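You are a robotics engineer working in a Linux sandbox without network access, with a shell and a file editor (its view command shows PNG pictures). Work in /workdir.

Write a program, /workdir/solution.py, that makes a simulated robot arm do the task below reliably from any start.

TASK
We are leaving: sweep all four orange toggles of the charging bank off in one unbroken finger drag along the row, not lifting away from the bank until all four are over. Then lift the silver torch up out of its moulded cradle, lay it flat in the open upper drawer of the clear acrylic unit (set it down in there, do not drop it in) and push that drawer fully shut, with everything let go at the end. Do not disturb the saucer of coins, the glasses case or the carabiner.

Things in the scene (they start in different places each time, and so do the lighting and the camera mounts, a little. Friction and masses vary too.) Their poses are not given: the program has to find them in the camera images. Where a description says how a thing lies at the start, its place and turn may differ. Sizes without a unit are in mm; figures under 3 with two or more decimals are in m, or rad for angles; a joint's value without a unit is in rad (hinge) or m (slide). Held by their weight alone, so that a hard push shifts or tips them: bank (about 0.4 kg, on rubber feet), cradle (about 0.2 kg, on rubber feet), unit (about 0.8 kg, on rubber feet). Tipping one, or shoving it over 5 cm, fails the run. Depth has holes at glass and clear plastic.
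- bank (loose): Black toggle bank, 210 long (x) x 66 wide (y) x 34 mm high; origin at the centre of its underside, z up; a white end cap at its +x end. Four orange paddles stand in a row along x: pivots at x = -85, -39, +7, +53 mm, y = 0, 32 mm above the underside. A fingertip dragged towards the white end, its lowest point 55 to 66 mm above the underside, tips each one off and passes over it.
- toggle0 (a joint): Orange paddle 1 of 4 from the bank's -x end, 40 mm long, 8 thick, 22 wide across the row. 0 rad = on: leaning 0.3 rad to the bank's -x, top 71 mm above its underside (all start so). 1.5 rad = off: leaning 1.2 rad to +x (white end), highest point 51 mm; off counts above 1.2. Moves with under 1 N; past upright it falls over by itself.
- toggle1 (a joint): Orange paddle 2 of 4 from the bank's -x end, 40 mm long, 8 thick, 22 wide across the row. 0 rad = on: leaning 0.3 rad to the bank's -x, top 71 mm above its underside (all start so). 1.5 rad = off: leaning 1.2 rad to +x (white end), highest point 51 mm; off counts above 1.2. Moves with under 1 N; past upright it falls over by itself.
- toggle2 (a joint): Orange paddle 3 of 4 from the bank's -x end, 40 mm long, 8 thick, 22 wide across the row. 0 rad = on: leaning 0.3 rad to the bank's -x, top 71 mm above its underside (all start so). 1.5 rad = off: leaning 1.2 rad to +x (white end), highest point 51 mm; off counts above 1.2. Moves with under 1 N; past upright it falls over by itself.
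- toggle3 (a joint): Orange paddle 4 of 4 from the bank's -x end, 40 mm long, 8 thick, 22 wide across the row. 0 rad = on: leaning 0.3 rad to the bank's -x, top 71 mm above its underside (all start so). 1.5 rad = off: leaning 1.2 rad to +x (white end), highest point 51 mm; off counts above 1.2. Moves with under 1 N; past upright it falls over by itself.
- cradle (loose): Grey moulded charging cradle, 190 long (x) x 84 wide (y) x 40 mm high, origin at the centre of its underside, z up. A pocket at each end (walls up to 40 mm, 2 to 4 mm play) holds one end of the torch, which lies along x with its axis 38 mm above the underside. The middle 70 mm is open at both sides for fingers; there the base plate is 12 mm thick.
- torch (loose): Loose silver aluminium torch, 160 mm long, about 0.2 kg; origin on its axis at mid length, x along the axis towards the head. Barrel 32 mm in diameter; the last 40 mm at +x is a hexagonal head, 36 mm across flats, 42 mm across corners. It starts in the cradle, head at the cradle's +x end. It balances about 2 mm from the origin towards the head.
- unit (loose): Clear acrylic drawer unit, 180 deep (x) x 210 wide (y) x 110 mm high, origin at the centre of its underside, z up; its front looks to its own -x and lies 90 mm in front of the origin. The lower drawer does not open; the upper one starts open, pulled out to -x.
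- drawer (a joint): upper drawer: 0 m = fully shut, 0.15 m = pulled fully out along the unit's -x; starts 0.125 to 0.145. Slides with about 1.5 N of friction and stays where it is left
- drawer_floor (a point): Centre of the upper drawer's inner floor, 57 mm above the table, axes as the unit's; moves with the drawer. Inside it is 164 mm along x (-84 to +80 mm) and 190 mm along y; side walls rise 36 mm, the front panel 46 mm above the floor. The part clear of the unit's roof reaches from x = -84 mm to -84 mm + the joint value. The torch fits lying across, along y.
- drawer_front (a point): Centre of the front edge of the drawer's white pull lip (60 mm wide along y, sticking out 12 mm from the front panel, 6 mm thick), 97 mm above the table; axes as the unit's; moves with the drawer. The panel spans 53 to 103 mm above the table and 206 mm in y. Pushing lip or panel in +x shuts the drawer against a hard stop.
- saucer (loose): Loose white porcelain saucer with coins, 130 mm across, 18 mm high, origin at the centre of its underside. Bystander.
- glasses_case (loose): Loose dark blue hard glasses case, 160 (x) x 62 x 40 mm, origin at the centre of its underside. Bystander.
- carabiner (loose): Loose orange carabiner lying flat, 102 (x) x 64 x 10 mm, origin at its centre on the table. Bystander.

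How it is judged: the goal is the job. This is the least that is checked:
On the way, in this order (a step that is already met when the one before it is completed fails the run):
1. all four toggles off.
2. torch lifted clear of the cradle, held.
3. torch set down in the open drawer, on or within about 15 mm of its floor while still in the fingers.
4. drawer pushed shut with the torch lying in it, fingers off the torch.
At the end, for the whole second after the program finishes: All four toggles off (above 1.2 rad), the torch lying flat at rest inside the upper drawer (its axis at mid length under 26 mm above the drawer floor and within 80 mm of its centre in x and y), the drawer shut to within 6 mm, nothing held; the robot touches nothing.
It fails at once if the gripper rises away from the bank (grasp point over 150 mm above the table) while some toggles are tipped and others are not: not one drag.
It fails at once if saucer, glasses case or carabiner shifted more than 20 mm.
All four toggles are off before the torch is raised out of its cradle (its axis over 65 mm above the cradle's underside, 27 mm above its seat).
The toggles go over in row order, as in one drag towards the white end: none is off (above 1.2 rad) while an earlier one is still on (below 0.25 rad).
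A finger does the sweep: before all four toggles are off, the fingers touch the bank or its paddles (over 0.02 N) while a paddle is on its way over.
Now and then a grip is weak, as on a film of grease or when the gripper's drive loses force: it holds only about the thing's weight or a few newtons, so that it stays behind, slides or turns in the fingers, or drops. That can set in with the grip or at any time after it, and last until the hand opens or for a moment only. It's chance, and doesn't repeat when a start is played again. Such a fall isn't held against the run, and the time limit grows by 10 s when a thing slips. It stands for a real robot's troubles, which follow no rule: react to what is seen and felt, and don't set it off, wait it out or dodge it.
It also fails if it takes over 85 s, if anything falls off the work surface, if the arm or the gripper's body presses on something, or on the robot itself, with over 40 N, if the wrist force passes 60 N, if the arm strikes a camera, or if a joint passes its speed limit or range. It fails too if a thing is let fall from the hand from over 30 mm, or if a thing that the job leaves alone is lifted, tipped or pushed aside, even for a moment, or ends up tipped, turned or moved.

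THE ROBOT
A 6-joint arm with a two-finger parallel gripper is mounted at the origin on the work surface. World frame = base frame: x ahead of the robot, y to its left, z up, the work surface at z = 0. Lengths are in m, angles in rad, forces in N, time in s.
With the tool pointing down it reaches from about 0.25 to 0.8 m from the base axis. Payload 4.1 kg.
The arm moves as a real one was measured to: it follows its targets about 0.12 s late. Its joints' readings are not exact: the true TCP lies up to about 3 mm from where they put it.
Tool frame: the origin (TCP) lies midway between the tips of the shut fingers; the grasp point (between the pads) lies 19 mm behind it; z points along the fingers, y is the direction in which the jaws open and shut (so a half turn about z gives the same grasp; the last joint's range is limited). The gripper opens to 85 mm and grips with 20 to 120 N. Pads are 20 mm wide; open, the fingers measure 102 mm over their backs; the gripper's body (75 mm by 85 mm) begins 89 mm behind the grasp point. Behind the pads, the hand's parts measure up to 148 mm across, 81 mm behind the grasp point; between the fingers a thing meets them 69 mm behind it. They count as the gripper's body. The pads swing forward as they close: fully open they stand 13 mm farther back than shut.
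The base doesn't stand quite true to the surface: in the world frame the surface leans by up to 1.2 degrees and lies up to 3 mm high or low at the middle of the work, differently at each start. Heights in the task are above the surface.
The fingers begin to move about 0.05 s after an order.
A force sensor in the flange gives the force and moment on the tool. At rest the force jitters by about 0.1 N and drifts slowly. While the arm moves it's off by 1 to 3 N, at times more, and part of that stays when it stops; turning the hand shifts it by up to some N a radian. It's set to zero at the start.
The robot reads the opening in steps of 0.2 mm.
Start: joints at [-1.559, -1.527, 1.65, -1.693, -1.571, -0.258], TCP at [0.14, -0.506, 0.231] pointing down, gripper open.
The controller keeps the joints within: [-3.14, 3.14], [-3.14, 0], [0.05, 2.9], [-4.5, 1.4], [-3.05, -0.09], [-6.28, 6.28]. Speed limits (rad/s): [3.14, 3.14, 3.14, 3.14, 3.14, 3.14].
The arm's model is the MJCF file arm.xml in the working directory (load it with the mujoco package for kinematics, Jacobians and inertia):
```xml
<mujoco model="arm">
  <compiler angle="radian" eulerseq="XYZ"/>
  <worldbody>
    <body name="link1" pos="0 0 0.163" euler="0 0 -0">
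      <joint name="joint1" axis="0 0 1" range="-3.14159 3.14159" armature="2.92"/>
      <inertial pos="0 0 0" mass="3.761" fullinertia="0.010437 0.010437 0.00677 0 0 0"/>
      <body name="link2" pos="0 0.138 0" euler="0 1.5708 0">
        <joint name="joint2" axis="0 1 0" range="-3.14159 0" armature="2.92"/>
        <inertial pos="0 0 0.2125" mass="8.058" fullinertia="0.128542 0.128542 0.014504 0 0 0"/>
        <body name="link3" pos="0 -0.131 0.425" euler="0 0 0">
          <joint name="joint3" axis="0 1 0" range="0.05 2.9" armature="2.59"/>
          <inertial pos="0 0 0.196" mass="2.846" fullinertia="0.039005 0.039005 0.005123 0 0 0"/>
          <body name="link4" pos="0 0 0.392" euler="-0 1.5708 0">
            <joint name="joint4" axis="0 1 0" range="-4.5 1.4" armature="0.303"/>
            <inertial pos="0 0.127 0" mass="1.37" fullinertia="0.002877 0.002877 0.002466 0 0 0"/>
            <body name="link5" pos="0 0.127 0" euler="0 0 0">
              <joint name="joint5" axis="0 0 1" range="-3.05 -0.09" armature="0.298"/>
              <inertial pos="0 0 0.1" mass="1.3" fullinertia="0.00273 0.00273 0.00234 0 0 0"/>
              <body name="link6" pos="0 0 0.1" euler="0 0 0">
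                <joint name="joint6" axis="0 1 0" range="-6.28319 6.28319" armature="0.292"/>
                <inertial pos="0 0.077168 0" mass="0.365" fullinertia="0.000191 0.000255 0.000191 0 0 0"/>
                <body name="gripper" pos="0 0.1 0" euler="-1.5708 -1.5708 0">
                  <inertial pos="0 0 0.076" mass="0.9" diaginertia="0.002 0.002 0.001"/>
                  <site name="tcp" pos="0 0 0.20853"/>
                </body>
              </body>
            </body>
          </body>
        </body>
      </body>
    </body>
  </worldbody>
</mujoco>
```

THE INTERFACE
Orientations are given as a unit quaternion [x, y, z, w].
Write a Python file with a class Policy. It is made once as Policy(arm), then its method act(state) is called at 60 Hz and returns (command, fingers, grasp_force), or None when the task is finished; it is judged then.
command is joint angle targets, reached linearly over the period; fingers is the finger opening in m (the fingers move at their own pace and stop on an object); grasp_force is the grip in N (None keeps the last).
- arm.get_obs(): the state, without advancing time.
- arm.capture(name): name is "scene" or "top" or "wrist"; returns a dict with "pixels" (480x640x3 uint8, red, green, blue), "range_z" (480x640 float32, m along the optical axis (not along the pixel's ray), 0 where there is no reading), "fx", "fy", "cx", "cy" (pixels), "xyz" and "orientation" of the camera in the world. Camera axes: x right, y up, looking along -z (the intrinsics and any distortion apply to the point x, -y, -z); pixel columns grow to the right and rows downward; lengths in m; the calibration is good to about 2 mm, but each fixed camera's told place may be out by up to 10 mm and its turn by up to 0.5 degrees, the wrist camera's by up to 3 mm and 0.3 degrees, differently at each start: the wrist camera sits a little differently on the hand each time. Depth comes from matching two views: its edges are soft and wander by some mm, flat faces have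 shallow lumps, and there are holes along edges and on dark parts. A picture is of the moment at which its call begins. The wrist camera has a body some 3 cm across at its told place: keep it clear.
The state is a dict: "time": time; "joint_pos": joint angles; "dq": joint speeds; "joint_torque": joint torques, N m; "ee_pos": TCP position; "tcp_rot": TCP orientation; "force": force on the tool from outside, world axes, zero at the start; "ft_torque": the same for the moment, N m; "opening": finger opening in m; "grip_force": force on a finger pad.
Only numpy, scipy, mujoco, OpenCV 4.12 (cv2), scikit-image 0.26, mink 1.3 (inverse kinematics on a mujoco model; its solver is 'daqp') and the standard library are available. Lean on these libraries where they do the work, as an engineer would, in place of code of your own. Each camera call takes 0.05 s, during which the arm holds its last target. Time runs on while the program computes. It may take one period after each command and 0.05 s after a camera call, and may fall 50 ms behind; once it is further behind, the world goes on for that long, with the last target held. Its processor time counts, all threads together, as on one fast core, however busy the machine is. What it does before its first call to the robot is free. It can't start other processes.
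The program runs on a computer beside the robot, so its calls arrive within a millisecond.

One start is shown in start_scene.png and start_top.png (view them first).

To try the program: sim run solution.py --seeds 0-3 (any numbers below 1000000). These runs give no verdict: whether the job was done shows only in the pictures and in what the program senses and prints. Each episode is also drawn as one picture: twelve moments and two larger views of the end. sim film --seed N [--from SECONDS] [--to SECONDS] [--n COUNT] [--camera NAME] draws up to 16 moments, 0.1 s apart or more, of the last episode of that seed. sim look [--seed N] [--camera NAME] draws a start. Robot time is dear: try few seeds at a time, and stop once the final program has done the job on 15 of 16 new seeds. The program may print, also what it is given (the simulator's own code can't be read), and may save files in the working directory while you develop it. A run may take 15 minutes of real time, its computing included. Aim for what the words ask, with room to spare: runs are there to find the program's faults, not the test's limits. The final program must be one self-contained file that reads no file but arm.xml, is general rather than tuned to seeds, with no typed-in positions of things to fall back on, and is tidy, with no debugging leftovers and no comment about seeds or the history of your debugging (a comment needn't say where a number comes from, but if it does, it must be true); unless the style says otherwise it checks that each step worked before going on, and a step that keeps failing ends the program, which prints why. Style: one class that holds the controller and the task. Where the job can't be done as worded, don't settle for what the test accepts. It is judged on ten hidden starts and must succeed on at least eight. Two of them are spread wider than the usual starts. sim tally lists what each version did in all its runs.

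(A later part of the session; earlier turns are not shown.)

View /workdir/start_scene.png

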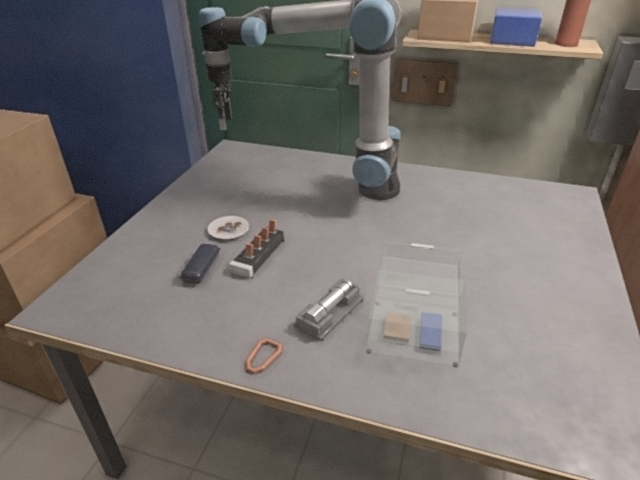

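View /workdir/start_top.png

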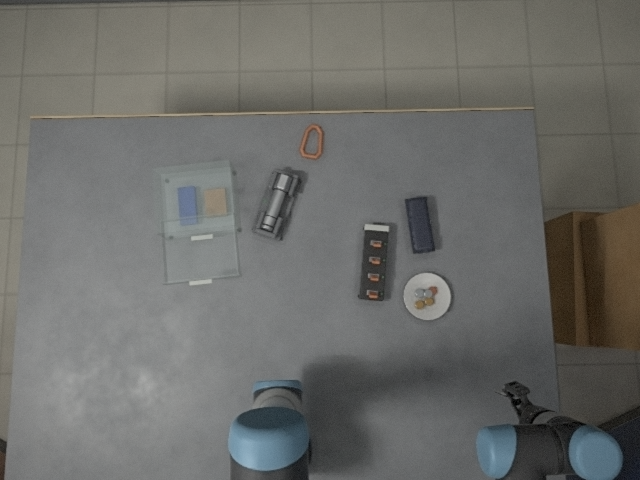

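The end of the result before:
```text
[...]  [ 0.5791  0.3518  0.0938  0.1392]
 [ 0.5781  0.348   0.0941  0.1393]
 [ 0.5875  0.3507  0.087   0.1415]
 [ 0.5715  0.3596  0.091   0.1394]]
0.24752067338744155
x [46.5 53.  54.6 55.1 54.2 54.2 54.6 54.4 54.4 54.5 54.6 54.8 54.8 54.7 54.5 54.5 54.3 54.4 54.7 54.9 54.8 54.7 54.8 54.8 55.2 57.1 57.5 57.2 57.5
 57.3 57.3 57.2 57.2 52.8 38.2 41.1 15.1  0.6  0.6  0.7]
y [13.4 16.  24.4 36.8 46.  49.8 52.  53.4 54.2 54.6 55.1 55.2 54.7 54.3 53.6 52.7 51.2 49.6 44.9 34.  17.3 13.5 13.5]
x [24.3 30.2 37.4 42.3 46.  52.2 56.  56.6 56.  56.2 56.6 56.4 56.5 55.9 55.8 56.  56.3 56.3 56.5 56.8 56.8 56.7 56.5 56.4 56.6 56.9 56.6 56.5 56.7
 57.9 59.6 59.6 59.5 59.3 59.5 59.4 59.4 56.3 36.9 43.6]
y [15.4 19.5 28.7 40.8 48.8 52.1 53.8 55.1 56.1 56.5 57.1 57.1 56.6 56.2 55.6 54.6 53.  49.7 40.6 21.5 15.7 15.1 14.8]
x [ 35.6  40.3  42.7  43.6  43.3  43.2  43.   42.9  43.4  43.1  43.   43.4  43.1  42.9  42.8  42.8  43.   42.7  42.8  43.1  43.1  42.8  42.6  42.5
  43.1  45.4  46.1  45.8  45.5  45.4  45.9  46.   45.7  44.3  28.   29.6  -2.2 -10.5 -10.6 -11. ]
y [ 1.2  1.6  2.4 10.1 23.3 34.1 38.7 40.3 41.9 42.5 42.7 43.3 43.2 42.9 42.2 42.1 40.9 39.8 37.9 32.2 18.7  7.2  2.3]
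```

```bash
cd /workdir; cat > solution.py <<'E'
"""Sweep the toggles off, lay the torch in the acrylic drawer and push the drawer shut.

The top camera finds things roughly and the wrist camera measures them from close by.
Poses are 4x4 matrices in the world frame. Every action is a generator that yields once
per control period.
"""
import itertools
from types import SimpleNamespace

import cv2
import mink
import mujoco
import numpy as np
from scipy import ndimage
from scipy.optimize import least_squares
from scipy.spatial import ConvexHull
from scipy.spatial.transform import Rotation

# Robot
DT = 1 / 60
MAX_JOINT_SPEED = 2.2
FLIP = np.diag([1.0, -1.0, -1.0, 1.0])
OPEN, AJAR, SHUT = 0.085, 0.054, 0.0
GRIP_FORCE = 60.0
FINGER_THICKNESS = 0.008
TRAVEL_HEIGHT = 0.16

# Bank
PIVOTS = (-0.085, -0.039, 0.007, 0.053)
SWEEP_HEIGHT = 0.0605

# Torch
TORCH_LENGTH = 0.160
TORCH_RADIUS = 0.016
TORCH_BALANCE = 0.002
GRIP_DEPTH = 0.013  # how far the TCP reaches past the torch's axis

# Drawer unit, in its own frame with the drawer shut
UNIT_BOX = np.array([[-0.090, -0.105, 0.002], [0.090, 0.105, 0.110]])
TRAY_BOX = np.array([[-0.090, -0.099, 0.054], [0.078, 0.099, 0.093]])
PANEL_BOX = np.array([[-0.094, -0.103, 0.053], [-0.090, 0.103, 0.103]])
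FRONT_X = -0.090
LIP_X = -0.106
FLOOR_HEIGHT = 0.057
PUSH_HEIGHT = 0.085


class Policy:
    def __init__(self, arm):
        cv2.setNumThreads(1)
        self.arm = arm
        self.ik = mink.Configuration(mujoco.MjModel.from_xml_path("arm.xml"))
        self.ik_task = mink.FrameTask("tcp", "site", position_cost=1.0, orientation_cost=0.3)
        self.state = None
        self.joints = None  # commanded joint angles
        self.target = None  # commanded tool pose
        self.fingers = OPEN
        self.home = None
        self.table = None
        self.bank = None
        self.cradle = None
        self.unit = None
        self.drawer = None  # how far the drawer stands out
        self.steps = self.job()

    def act(self, state):
        self.state = state
        try:
            next(self.steps)
        except StopIteration:
            return None
        except RuntimeError as reason:
            self.say(f"Giving up: {reason}")
            return None
        return self.joints, self.fingers, GRIP_FORCE

    def say(self, text):
        print(f"[{self.state['time']:.1f} s] {text}")

    # ------------------------------------------------------------------ task

    def job(self):
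        self.joints = np.array(self.state["joint_pos"])
        self.ik.update(self.joints)
        self.home = self.target = self.ik.get_transform_frame_to_world("tcp", "site").as_matrix()
        torch = self.survey()
        yield from self.sweep_toggles()
        yield from self.inspect_unit()
        yield from self.stow_torch(torch)
        yield from self.shut_drawer()

    def survey(self):
        """Find the bank, the cradle and the unit from above; return the torch's rough pose."""
        for _ in range(4):
            view = self.see("top")
            self.bank = self.find_bank(view)
            torch = None if self.bank is None else self.find_torch(view, lowest=0.040)
            if torch is not None and self.find_unit(view):
                self.cradle = self.on_table(torch)
                return torch
        raise RuntimeError("the top camera does not show the bank, the torch and the unit")

    def sweep_toggles(self):
        view = yield from self.look(self.tool(self.outward(self.bank), z=TRAVEL_HEIGHT))
        self.bank = self.find_bank(view)
        if self.bank is None:
            raise RuntimeError("the wrist camera does not show the row of toggles")
        for _ in range(2):
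            self.fingers = SHUT
            yield from self.move(self.over_bank(-0.130, 0.100))
            yield from self.move(self.over_bank(-0.130, SWEEP_HEIGHT))
            yield from self.wait(0.2)
            if (yield from self.move(self.over_bank(0.085, SWEEP_HEIGHT), 0.07, self.guard(8.0))):
                self.say("The drag met an obstacle")
            # The hand stays low over the bank until all four toggles are seen to be off.
            yield from self.rise(0.100)
            view = yield from self.look(self.over_bank(0.0, 0.100))
            standing = self.standing_toggles(view)
            if not standing:
                self.say("All four toggles are off")
                yield from self.rise(TRAVEL_HEIGHT)
                return
            self.say(f"Toggles {standing} are not off")
        raise RuntimeError("the toggles do not go over")

    def stow_torch(self, torch):
        torch, view = yield from self.locate_torch(torch)
        self.cradle = self.on_table(torch)
        for _ in range(4):
            grasp = self.plan_grasp(torch, view)
            if grasp is None:
                if not self.lies_in_drawer(torch):
                    raise RuntimeError("there is no room for the fingers beside the torch")
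                self.say("The torch slipped into the drawer and cannot be gripped to set it down")
                return
            placed = (yield from self.pick(grasp)) and (yield from self.place())
            yield from self.let_go()
            if placed:
                torch = self.find_torch((yield from self.inspect_unit()))
                if self.lies_in_drawer(torch):
                    self.say("The torch lies in the drawer")
                    return
            self.say("The torch is not set down in the drawer; looking for it")
            torch, view = yield from self.locate_torch(self.target)
        raise RuntimeError("the torch could not be set down in the drawer")

    def locate_torch(self, guess):
        """Measure the torch from right above it, widening the search if it is not at `guess`."""
        for _ in range(3):
            spot = self.outward(self.on_table(guess))
            view = yield from self.look(self.tool(spot, z=TRAVEL_HEIGHT))
            torch = self.find_torch(view)
            if torch is not None and np.linalg.norm(torch[:2, 3] - spot[:2, 3]) < 0.035:
                return torch, view
            if torch is None:
                torch = self.find_torch((yield from self.look(self.tool(spot, z=0.34))))
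            if torch is None:
                yield from self.move(self.home)
                torch = self.find_torch(self.see("top"))
            if torch is None:
                torch = self.find_torch(self.see("scene"))
            if torch is None or not 0.25 < np.linalg.norm(torch[:2, 3]) < 0.82:
                break
            guess = torch
        raise RuntimeError("the torch is not to be seen within reach")

    def pick(self, grasp):
        """Grip the torch and lift it straight up; return whether it came along."""
        self.fingers = AJAR
        above = grasp @ self.frame(z=self.height(grasp) - TRAVEL_HEIGHT)
        yield from self.move(above)
        if (yield from self.move(grasp, 0.08, self.guard(10.0))):
            self.say("The fingers met an obstacle on the way to the torch")
            return False
        self.fingers = SHUT
        yield from self.wait_for_fingers()
        if self.lost():
            return False
        yield from self.rise(TRAVEL_HEIGHT, 0.1, self.lost)
        return not self.lost()

    def place(self):
        """Carry the torch to the drawer and lower it onto the floor; return whether it got there."""
        spot = self.outward(self.unit @ self.frame(x=FRONT_X - self.drawer / 2, yaw=np.pi / 2))
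        if (yield from self.move(self.tool(spot, z=TRAVEL_HEIGHT), 0.25, self.lost)):
            return False
        # The torch may slide or turn in the fingers, so it is measured anew for each stage.
        for gap in (0.060, 0.020, 0.007):
            yield from self.wait(0.15)
            held = self.torch_in_hand()
            if held is None:
                return False
            goal = self.tool(spot, z=FLOOR_HEIGHT + TORCH_RADIUS + gap) @ np.linalg.inv(held)
            bumped = self.guard(6.0)
            if (yield from self.move(goal, 0.07, lambda: self.lost() or bumped())) and not self.lost():
                self.say("The torch touched early")
        yield from self.wait(0.2)
        yield from self.touch(-spot[:3, 2], 0.011, 1.4)
        return not self.lost()

    def let_go(self):
        self.fingers = AJAR
        yield from self.wait_for_fingers()
        yield from self.rise(TRAVEL_HEIGHT, 0.15)

    def shut_drawer(self):
        for _ in range(3):
            start = -self.drawer - 0.020
            yield from self.move(self.at_lip(start, 0.135))
            self.fingers = SHUT
            yield from self.wait_for_fingers()
            yield from self.move(self.at_lip(start), 0.08, self.guard(10.0))
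            yield from self.wait(0.2)
            yield from self.move(self.at_lip(-0.006), 0.045, self.guard(7.0))
            yield from self.wait(0.2)
            yield from self.touch(self.unit[:3, 0], 0.012, 3.5)
            yield from self.move(self.shifted(self.target, -0.02 * self.unit[:3, 0]))
            yield from self.rise(TRAVEL_HEIGHT)
            yield from self.inspect_unit(drawer=0.0)
            if self.drawer < 0.003:
                self.say("The drawer is shut")
                return
            self.say(f"The drawer is still {1000 * self.drawer:.0f} mm open")
        raise RuntimeError("the drawer does not shut")

    def inspect_unit(self, drawer=None):
        """Measure the unit and its drawer (expected at `drawer`) from close by; return the view."""
        drawer = self.drawer if drawer is None else drawer
        spot = self.outward(self.unit @ self.frame(x=-0.08, yaw=np.pi / 2))
        for height in (0.27, 0.34):
            view = yield from self.look(self.tool(spot, x=-0.01, z=height))
            if self.fit_unit(view, [(self.unit, drawer), (self.unit, self.drawer)]):
                return view
        raise RuntimeError("the wrist camera does not show the drawer unit")

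    def over_bank(self, x, z):
        return self.tool(self.outward(self.bank @ self.frame(x=x)), z=z)

    def at_lip(self, x, z=PUSH_HEIGHT):
        """Tool pose with the back of a finger `x` past the place of the shut drawer's lip."""
        spot = self.unit @ self.frame(x=LIP_X - FINGER_THICKNESS + x, yaw=np.pi / 2)
        return self.tool(self.facing(spot, self.target[:3, 0]), z=z)

    def lost(self):
        return self.state["opening"] < 0.020

    def lies_in_drawer(self, torch):
        if torch is None:
            return False
        pose = np.linalg.inv(self.unit) @ torch
        x, y, z = pose[:3, 3] - [FRONT_X - self.drawer, 0.0, FLOOR_HEIGHT]
        return 0 < x < 0.16 and abs(y) < 0.075 and 0.008 < z < 0.024 and abs(pose[2, 0]) < 0.09

    def plan_grasp(self, torch, view):
        """The grasp nearest to an upright one at the balance point that leaves the hand room."""
        points = self.to_world(view.table, view.points[view.valid & (view.height > 0.005)][::7])
        near = self.to_local(torch, points)
        own = (abs(near[:, 0]) < 0.09) & (abs(near[:, 1]) < 0.024)
        obstacles = np.vstack([points[~own], self.unit_edges()])
        obstacles = obstacles[np.linalg.norm(obstacles[:, :2] - torch[:2, 3], axis=1) < 0.18]
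        balance = self.outward(torch @ self.frame(x=TORCH_BALANCE))
        options = itertools.product((0, 0.01, -0.01, 0.02, -0.02, 0.03, -0.03),
                                    (0, 0.2, -0.2, 0.4, -0.4, 0.6, -0.6), (0, 0.006))
        for shift, roll, lift in sorted(options, key=lambda o: abs(o[0]) + abs(o[1]) / 20 + o[2]):
            grasp = self.tool(balance @ self.frame(x=shift, roll=roll), z=lift - GRIP_DEPTH)
            x, y, z = self.to_local(grasp, obstacles).T
            behind = (0.0, 0.035, 0.045, 0.100)
            half_x = np.interp(-z, behind, (0.013, 0.013, 0.020, 0.040))
            half_y = np.interp(-z, behind, (0.038, 0.038, 0.048, 0.074))
            hits = (z < 0) & (abs(x) < half_x) & (abs(y) < half_y)
            if hits.sum() < 3 and self.height(grasp) > 0.035 * abs(np.sin(roll)) - 0.003:
                return grasp
        return None

    def unit_edges(self):
        """Points on the rims of the unit and its drawer, which the depth camera cannot see."""
        edges = []
        for low, high in self.unit_boxes(self.drawer):
            ring = [low[:2], (low[0], high[1]), high[:2], (high[0], low[1]), low[:2]]
            for z, (a, b) in itertools.product(np.linspace(low[2], high[2], 5), zip(ring, ring[1:])):
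                edges.append(np.linspace((*a, z), (*b, z), 50))
        return self.to_world(self.unit, np.vstack(edges))

    # ------------------------------------------------------------ perception

    def capture(self, camera):
        """Take a picture; return it with the camera's pose and each pixel's ray at unit depth."""
        shot = self.arm.capture(camera)
        row, col = np.indices(shot["range_z"].shape)
        rays = np.dstack([(col - shot["cx"]) / shot["fx"], (row - shot["cy"]) / shot["fy"],
                          np.ones(row.shape)])
        return shot, self.pose(shot["xyz"], shot["orientation"]) @ FLIP, rays

    def see(self, camera):
        """Take a picture, fit the table's plane and give each pixel's point in the table's frame."""
        shot, eye, rays = self.capture(camera)
        depth = shot["range_z"]
        points = self.to_world(eye, rays * depth[..., None])
        hand = np.zeros(depth.shape, bool)
        if camera == "wrist":
            hand = self.grow((depth > 0) & (self.to_local(self.tcp(), points)[..., 2] < 0), 21)
        reach = np.hypot(points[..., 0], points[..., 1])
        valid = (depth > 0) & ~hand & (reach > 0.2) & (reach < 0.95) & (points[..., 2] > -0.04)

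        sample = points[::5, ::5][valid[::5, ::5]]
        design = np.c_[sample[:, :2], np.ones(len(sample))]
        plane = np.zeros(3)
        for band in (0.035, 0.015, 0.008, 0.005, 0.004):
            flat = abs(sample[:, 2] - design @ plane) < band
            plane = np.linalg.lstsq(design[flat], sample[flat, 2], rcond=None)[0]
        self.table = self.frame(z=plane[2], roll=plane[1], pitch=-plane[0])
        points = self.to_local(self.table, points)
        bare = valid & (abs(points[..., 2]) < 0.012)
        if camera != "wrist":
            labels, _ = ndimage.label(bare)
            surface = (labels == np.bincount(labels[bare]).argmax()).astype(np.uint8)
            valid &= cv2.fillConvexPoly(surface, cv2.convexHull(cv2.findNonZero(surface)), 1) > 0

        red, green, blue = np.moveaxis(shot["pixels"].astype(np.int16), -1, 0)
        return SimpleNamespace(
            shot=shot, eye=eye, rays=rays, table=self.table, points=points, height=points[..., 2],
            valid=valid, bare=bare, hand=hand, hole=depth == 0, brightness=green,
            orange=(red - green > 22) & (red - blue > 35), blue=blue - red > 0.25 * blue + 3)

    def find_bank(self, view):
        """The bank's pose from its row of standing paddles and its white cap, or None."""
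        raised = view.valid & (view.height > 0.022) & (view.height < 0.09)
        paddles = view.points[raised & view.orange & (view.height > 0.03)][:, :2]
        if len(paddles) < 20:
            return None
        paddles = paddles[np.linalg.norm(paddles - np.median(paddles, axis=0), axis=1) < 0.125]
        if len(paddles) < 20:
            return None
        middle, axis, length, width = self.fit_bar(paddles)
        if not 0.13 < length < 0.18 or width > 0.04:
            return None

        def cap_brightness(direction):
            offsets = view.points[raised][:, :2] - middle - 0.115 * direction
            return view.brightness[raised][np.linalg.norm(offsets, axis=1) < 0.015].sum()

        axis = max(axis, -axis, key=cap_brightness)
        return view.table @ self.frame(*(middle + 0.022 * axis), yaw=np.arctan2(axis[1], axis[0]))

    def find_torch(self, view, lowest=0.020):
        """The torch's pose, or None: the best bar of its size in slices of the height picture."""
        free = view.valid & ~view.orange & ~view.blue & (view.height > lowest) & (view.height < 0.16)
        stride = 2 if view.eye[2, 3] < 0.6 else 1
        free, points = free[::stride, ::stride], view.points[::stride, ::stride]
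        for fixture, size in ((self.bank, (0.115, 0.042, 0.040)), (self.cradle, (0.105, 0.050, 0.044))):
            if fixture is not None:
                near = self.to_local(self.on_table(fixture), self.to_world(view.table, points[free]))
                free[free] = (abs(near) > size).any(axis=1)

        best, best_misfit = None, 3.0
        for level in np.arange(lowest, 0.135, 0.004):
            labels, _ = ndimage.label(free & (points[..., 2] > level))
            for label, box in enumerate(ndimage.find_objects(labels), 1):
                blob = points[box][labels[box] == label]
                if len(blob) < 150 or np.percentile(blob[:, 2], 90) < level + 0.006:
                    continue
                middle, axis, length, width = self.fit_bar(blob[:, :2])
                misfit = np.hypot((length - TORCH_LENGTH) / 0.008, (width - 0.033) / 0.006)
                if misfit < best_misfit:
                    best, best_misfit = (blob, middle, axis), misfit
        if best is None:
            return None

        blob, middle, axis = best
        along = (blob[:, :2] - middle) @ axis
        across = (blob[:, :2] - middle) @ [-axis[1], axis[0]]
        if across[along < -0.045].std() > across[along > 0.045].std():
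            axis, along = -axis, -along
        crest = (abs(across) < 0.005) & (along > -0.06) & (along < 0.03)
        if crest.sum() < 10:
            return None
        slope, top = np.polyfit(along[crest], blob[crest, 2], 1)
        crest_pose = self.frame(*middle, top, yaw=np.arctan2(axis[1], axis[0]), pitch=-np.arctan(slope))
        return view.table @ crest_pose @ self.frame(z=-TORCH_RADIUS)

    def torch_in_hand(self):
        """The held torch's pose in the tool frame, from its crest and its end below the camera."""
        shot, eye, rays = self.capture("wrist")
        seen = shot["range_z"] > 0
        points = rays[seen] * shot["range_z"][seen][:, None]
        x, y, z = self.to_world(np.linalg.inv(self.tcp()) @ eye, points).T
        strip = (abs(y) < 0.006) & (abs(z + GRIP_DEPTH + TORCH_RADIUS) < 0.025 + 0.6 * abs(x))
        barrel = strip & (x > -0.02) & (x < 0.035)
        if self.lost() or barrel.sum() < 100:
            return None
        slope, top = least_squares(lambda p: np.polyval(p, x[barrel]) - z[barrel],
                                   [0.0, np.median(z[barrel])], loss="cauchy", f_scale=0.001).x
        end = np.percentile(x[strip & (abs(slope * x + top - z) < 0.007)], 99.5)
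        end_pose = self.frame(x=end, z=slope * end + top, pitch=-np.arctan(slope))
        return end_pose @ self.frame(x=-TORCH_LENGTH / 2, z=TORCH_RADIUS)

    def standing_toggles(self, view):
        """Numbers of the paddles that are not seen lying over towards the white end."""
        x, y, z = self.to_local(self.bank, self.to_world(view.table, view.points[view.valid])).T
        standing = []
        for number, pivot in enumerate(PIVOTS, 1):
            upright = z[(abs(y) < 0.008) & (abs(x - pivot - 0.005) < 0.022)]
            lying = z[(abs(y) < 0.008) & (abs(x - pivot - 0.025) < 0.006)]
            if len(lying) < 10 or np.median(lying) < 0.039 or np.percentile(upright, 98) > 0.057:
                standing.append(number)
        return standing

    def acrylic_mask(self, view):
        """The widest hole in the depth picture, which is the silhouette of the unit."""
        hole = cv2.morphologyEx(view.hole.astype(np.uint8), cv2.MORPH_OPEN, np.ones((3, 3), np.uint8))
        labels, _ = ndimage.label(hole)
        return labels == labels.flat[cv2.distanceTransform(hole, cv2.DIST_L2, 3).argmax()]

    def find_unit(self, view):
        """Find the unit with no earlier estimate; return whether that worked."""
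        eye = np.linalg.inv(view.table) @ view.eye
        rays = view.rays[self.acrylic_mask(view)] @ eye[:3, :3].T
        shadow = eye[:3, 3] + rays * (FLOOR_HEIGHT - eye[2, 3]) / rays[:, 2:]
        middle, axis, _, _ = self.fit_bar(shadow[:, :2])
        return self.fit_unit(view, [(self.frame(*(middle + 0.07 * a), yaw=np.arctan2(a[1], a[0])), 0.135)
                                    for a in (axis, -axis)])

    def fit_unit(self, view, guesses):
        """Fit the unit's pose and the drawer's travel to the silhouette; return whether it matches."""
        rim = self.acrylic_mask(view) & ndimage.binary_dilation(view.bare) & ~view.hand
        outline = np.argwhere(rim)[::2, ::-1]
        if len(outline) < 50:
            return False
        shot = view.shot

        def pixel_distances(p):
            unit_to_eye = np.linalg.inv(view.eye) @ view.table @ self.frame(p[0], p[1], yaw=p[2])
            distances = []
            for box in self.unit_boxes(p[3]):
                corners = self.to_world(unit_to_eye, np.array(list(itertools.product(*box.T))))
                pixels = corners[:, :2] / corners[:, 2:] * [shot["fx"], shot["fy"]]
                sides = ConvexHull(pixels + [shot["cx"], shot["cy"]]).equations
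                distances.append((outline @ sides[:, :2].T + sides[:, 2]).max(axis=1))
            return np.min(distances, axis=0)

        for unit, drawer in guesses:
            p = [*unit[:2, 3], np.arctan2(unit[1, 0], unit[0, 0]), drawer]
            for loss in ("soft_l1", "cauchy"):
                p = least_squares(pixel_distances, p, loss=loss, x_scale=[1, 1, 8, 1], max_nfev=40).x
            if np.mean(abs(pixel_distances(p)) < 2.5) > 0.85:
                self.unit = view.table @ self.frame(p[0], p[1], yaw=p[2])
                self.drawer = p[3]
                return True
        return False

    @staticmethod
    def unit_boxes(drawer):
        return UNIT_BOX, TRAY_BOX - [drawer, 0, 0], PANEL_BOX - [drawer, 0, 0]

    @staticmethod
    def fit_bar(xy):
        """Middle, direction, length and width of an oblong patch of points."""
        mean = xy.mean(axis=0)
        variances, axes = np.linalg.eigh(np.cov(xy.T))
        low, high = np.percentile((xy - mean) @ axes[:, 1], [0.5, 99.5])
        return mean + axes[:, 1] * (low + high) / 2, axes[:, 1], high - low, np.sqrt(12 * variances[0])

    @staticmethod
    def grow(mask, size):
        return cv2.dilate(mask.astype(np.uint8), np.ones((size, size), np.uint8)) > 0

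    # ---------------------------------------------------------------- motion

    def command(self, pose):
        """Send the tool to a nearby pose, in one period unless a joint would go too fast."""
        self.target = pose
        self.ik_task.set_target(mink.SE3.from_matrix(pose))
        for _ in range(2):
            velocity = mink.solve_ik(self.ik, [self.ik_task], DT, "daqp", damping=1e-6)
            self.ik.integrate_inplace(velocity, DT)
        periods = int(abs(self.ik.q - self.joints).max() / (MAX_JOINT_SPEED * DT)) + 1
        for joints in np.linspace(self.joints, self.ik.q, periods + 1)[1:]:
            self.joints = joints
            yield

    def move(self, goal, speed=0.3, stop=None):
        """Go smoothly in a straight line at a mean `speed`; return True if `stop` cut it short."""
        start = self.target
        step = goal[:3, 3] - start[:3, 3]
        turn = Rotation.from_matrix(goal[:3, :3] @ start[:3, :3].T).as_rotvec()
        distance, angle = np.linalg.norm(step), np.linalg.norm(turn)
        duration = max(distance / speed, np.sqrt(4 * distance), angle, np.sqrt(angle / 2), 0.15)
        for t in np.linspace(0, 1, int(duration / DT) + 1)[1:]:
            if stop and stop():
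                return True
            s = t ** 3 * (10 - 15 * t + 6 * t ** 2)
            pose = self.shifted(start, s * step)
            pose[:3, :3] = Rotation.from_rotvec(s * turn).as_matrix() @ start[:3, :3]
            yield from self.command(pose)
        return False

    def touch(self, direction, distance, force, speed=0.006):
        """Creep up to `distance` along `direction`, stopping when `force` pushes back."""
        rest = np.array(self.state["force"])
        for _ in range(int(distance / (speed * DT))):
            if (rest - self.state["force"]) @ direction > force:
                break
            yield from self.command(self.shifted(self.target, direction * speed * DT))
        lead = (self.target[:3, 3] - self.state["ee_pos"]) @ direction
        yield from self.command(self.shifted(self.target, -lead * direction))
        yield from self.wait(0.15)

    def rise(self, height, speed=0.3, stop=None):
        lift = self.table[:3, 2] * (height - self.height(self.target))
        yield from self.move(self.shifted(self.target, lift), speed, stop)

    def look(self, pose):
        self.fingers = OPEN
        yield from self.move(pose)
        yield from self.wait(0.35)
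        return self.see("wrist")

    def guard(self, limit):
        """A test for whether the force on the tool has changed by over `limit` from now."""
        rest = np.array(self.state["force"])
        return lambda: np.linalg.norm(self.state["force"] - rest) > limit

    def wait_for_fingers(self):
        yield from self.wait(0.1)
        for _ in range(15):
            before = self.state["opening"]
            yield from self.wait(0.12)
            if abs(self.state["opening"] - before) < 0.0003:
                return

    @staticmethod
    def wait(seconds):
        for _ in range(round(seconds / DT)):
            yield

    # -------------------------------------------------------------- geometry

    def tcp(self):
        return self.pose(self.state["ee_pos"], self.state["tcp_rot"])

    def height(self, pose):
        return self.to_local(self.table, pose[:3, 3])[2]

    def on_table(self, pose):
        """The upright frame on the table below `pose`, with the same heading."""
        local = np.linalg.inv(self.table) @ pose
        return self.table @ self.frame(*local[:2, 3], yaw=np.arctan2(local[1, 0], local[0, 0]))

    def tool(self, base, x=0.0, z=0.0):
        """Tool pose pointing down at a point of the frame `base`, jaws along its y."""
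        return base @ self.frame(x=x, z=z) @ FLIP

    def facing(self, base, direction):
        """`base` or its half turn, whichever has its x axis along `direction`."""
        return base if base[:3, 0] @ direction >= 0 else base @ self.frame(yaw=np.pi)

    def outward(self, base):
        """`base` or its half turn, whichever keeps the wrist camera away from the robot."""
        return self.facing(base, base[:3, 3] * [1, 1, 0])

    def frame(self, x=0.0, y=0.0, z=0.0, yaw=0.0, pitch=0.0, roll=0.0):
        return self.pose((x, y, z), Rotation.from_euler("ZYX", (yaw, pitch, roll)).as_quat())

    @staticmethod
    def pose(position, quaternion):
        pose = np.eye(4)
        pose[:3, :3] = Rotation.from_quat(quaternion).as_matrix()
        pose[:3, 3] = position
        return pose

    @staticmethod
    def shifted(pose, step):
        pose = pose.copy()
        pose[:3, 3] += step
        return pose

    @staticmethod
    def to_world(pose, points):
        return points @ pose[:3, :3].T + pose[:3, 3]

    @staticmethod
    def to_local(pose, points):
        return (points - pose[:3, 3]) @ pose[:3, :3]
E
cat > dev/t4.py <<'E'
import sys;sys.path.insert(0,'.')
from solution import *
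import pickle,time
np.set_printoptions(suppress=True,precision=4,linewidth=150)
f=lambda T:None if T is None else np.r_[T[:3,3],np.arctan2(T[1,0],T[0,0]),T[2,0]]
class A:
    def capture(s,n): return s.d[s.k if n=='wrist' else n]
for i in range(8):
    a=A();a.d=pickle.load(open(f'dev/{"e" if i<3 else "s"}{i}.pkl','rb'));p=Policy(a);t=time.time();T=p.survey();print(i,f(p.bank),f(T),p.height(T),f(p.unit),p.drawer,time.time()-t)
    if i<3:
        def see(k): a.k=k;p.state=a.d[k]['state'];return p.see('wrist')
        v=see('bank');p.bank=p.find_bank(v);print('  ',f(p.bank),p.standing_toggles(v),p.standing_toggles(see('after')))
        print('  ',p.fit_unit(see('unit'),[(p.unit,p.drawer)]),f(p.unit),p.drawer)
        t=time.time();v=see('torch');T=p.find_torch(v);print('  ',f(T),p.height(T),f(np.linalg.inv(T)@p.plan_grasp(T,v)),time.time()-t)
E
python dev/t4.py
cat > dev/wrap.py <<'E'

import pickle
np.set_printoptions(suppress=True,precision=4,linewidth=170)
_f=lambda T:None if T is None else np.r_[T[:3,3],np.arctan2(T[1,0],T[0,0]),T[2,0]]
_P=Policy
class Policy(_P):
    def __init__(s,arm):
        super().__init__(arm); s.shots=[]; s.log=[]; s.tag=None
    def capture(s,c):
        r=super().capture(c); s.shots.append((c,r[0],s.state))
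        if s.tag is None: s.tag=int(r[0]['xyz'][0]*1e6); print('tag',s.tag)
        return r
    def act(s,st):
        r=super().act(st); s.log.append([st['time'],*st['ee_pos'],*st['force'],st['opening'],st['grip_force'],s.fingers,*st['ft_torque']])
        if r is None or (st['time']>84 and len(s.log)%120==0): pickle.dump((s.shots,np.array(s.log)),open(f'/workdir/dev/r_{s.tag}.pkl','wb'))
        return r
    def find_torch(s,v,**k):
        T=super().find_torch(v,**k); s.say(f"  torch {_f(T)} h={None if T is None else round(s.height(T),4)} inunit={_f(np.linalg.inv(s.unit)@T) if T is not None and s.unit is not None else ''}"); return T
    def torch_in_hand(s):
        T=super().torch_in_hand(); s.say(f"  held {_f(T)} op={s.state['opening']:.4f} grip={s.state['grip_force']:.1f}"); return T
    def fit_unit(s,v,g):
        r=super().fit_unit(v,g); s.say(f"  unit {r} {_f(s.unit)} j={s.drawer:.4f}"); return r
    def touch(s,d,*a,**k):
        p=s.state['ee_pos'].copy(); f=s.state['force'].copy(); m=0
        g=super().touch(d,*a,**k)
        while True:
            try: next(g)
            except StopIteration as e: r=e.value; break
            m=max(m,(f-s.state['force'])@d); yield
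        s.say(f"  touch after {1e3*(s.state['ee_pos']-p)@d:.1f} mm, peak {m:.1f} N"); return r
E
cat solution.py dev/wrap.py > dev/dbg.py
```

```text
0 [ 0.5319  0.0866  0.0056 -0.5454 -0.0094] [ 0.602  -0.0984  0.0383  0.181  -0.0201] 0.0352434009694095 [ 0.4498  0.4439  0.0105 -3.121   0.003 ] 0.13628479502595764 0.2436070442199707
   [ 0.5171  0.0849  0.0052 -0.5448 -0.0047] [1, 2, 3, 4] []
   False [ 0.4498  0.4439  0.0105 -3.121   0.003 ] 0.13628479502595764
   [ 0.5913 -0.1061  0.0416  0.1798  0.0024] 0.03806153034294234 [ 0.002  0.    -0.013  0.    -0.   ] 0.08859419822692871
1 [ 0.564  -0.2284 -0.0051 -0.0301 -0.0195] [ 0.6009  0.1603  0.0311 -0.08   -0.0941] 0.0349036389368373 [ 0.6288  0.3888 -0.0031 -0.1609 -0.02  ] 0.13156190698546918 0.30055999755859375
   [ 0.5661 -0.2394 -0.0003 -0.0114 -0.0168] [1, 2, 3, 4] []
   True [ 0.6446  0.3763 -0.002  -0.153  -0.0114] 0.13558093672121627
   [ 0.6063  0.1465  0.0366 -0.0561 -0.0154] 0.03793023033836276 [ 0.002  0.    -0.013 -0.    -0.   ] 0.07531213760375977
2 [ 0.5949  0.0835  0.0129 -0.2113  0.003 ] [ 0.6302 -0.2291  0.0459 -0.3633  0.0036] 0.037533925383297785 [0.5867 0.3506 0.0169 0.0889 0.0076] 0.14094316734786544 0.29582834243774414
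   [ 0.5797  0.0798  0.0012 -0.2086  0.0027] [1, 2, 3, 4] []
   True [0.5793 0.3517 0.005  0.0934 0.0061] 0.1404121164579747
   [ 0.6155 -0.2335  0.0351 -0.3317 -0.002 ] 0.037727447693822976 [ 0.002 -0.    -0.013 -0.     0.   ] 0.08353400230407715
3 [ 0.551  -0.3228  0.0001  0.0925  0.0181] [ 0.5921 -0.0674  0.0379 -0.2421  0.0457] 0.037080449930284046 [ 0.5898  0.4015  0.0008 -0.1181  0.0181] 0.1368790558328107 0.22790122032165527
4 [ 0.5717 -0.0201 -0.0027 -0.0007 -0.0138] [ 0.5773 -0.298   0.0345 -0.2292  0.0077] 0.03692624580999448 [ 0.6597  0.2642 -0.0042  0.0857 -0.0138] 0.1471765614604531 0.2552828788757324
5 [ 0.6237 -0.2337 -0.0063 -0.1337 -0.0043] [ 0.5622  0.1056  0.0345  2.8012 -0.0338] 0.03461602925944563 [ 0.6095  0.4136  0.0053 -0.1007 -0.0037] 0.13696062805739018 0.27062082290649414
6 [ 0.6449 -0.0173  0.0104 -0.4932 -0.0114] [ 0.5744 -0.2629  0.0471 -0.1233 -0.0064] 0.03555641770313097 [0.4892 0.2746 0.0123 2.9558 0.0129] 0.12604817870752205 0.19906020164489746
7 [ 0.5459 -0.2428 -0.0122 -0.5739  0.0047] [0.5219 0.0114 0.0255 0.2682 0.0244] 0.03416342771005201 [ 0.646   0.3338 -0.0017  0.1022  0.0171] 0.14172070095920053 0.24447178840637207
```

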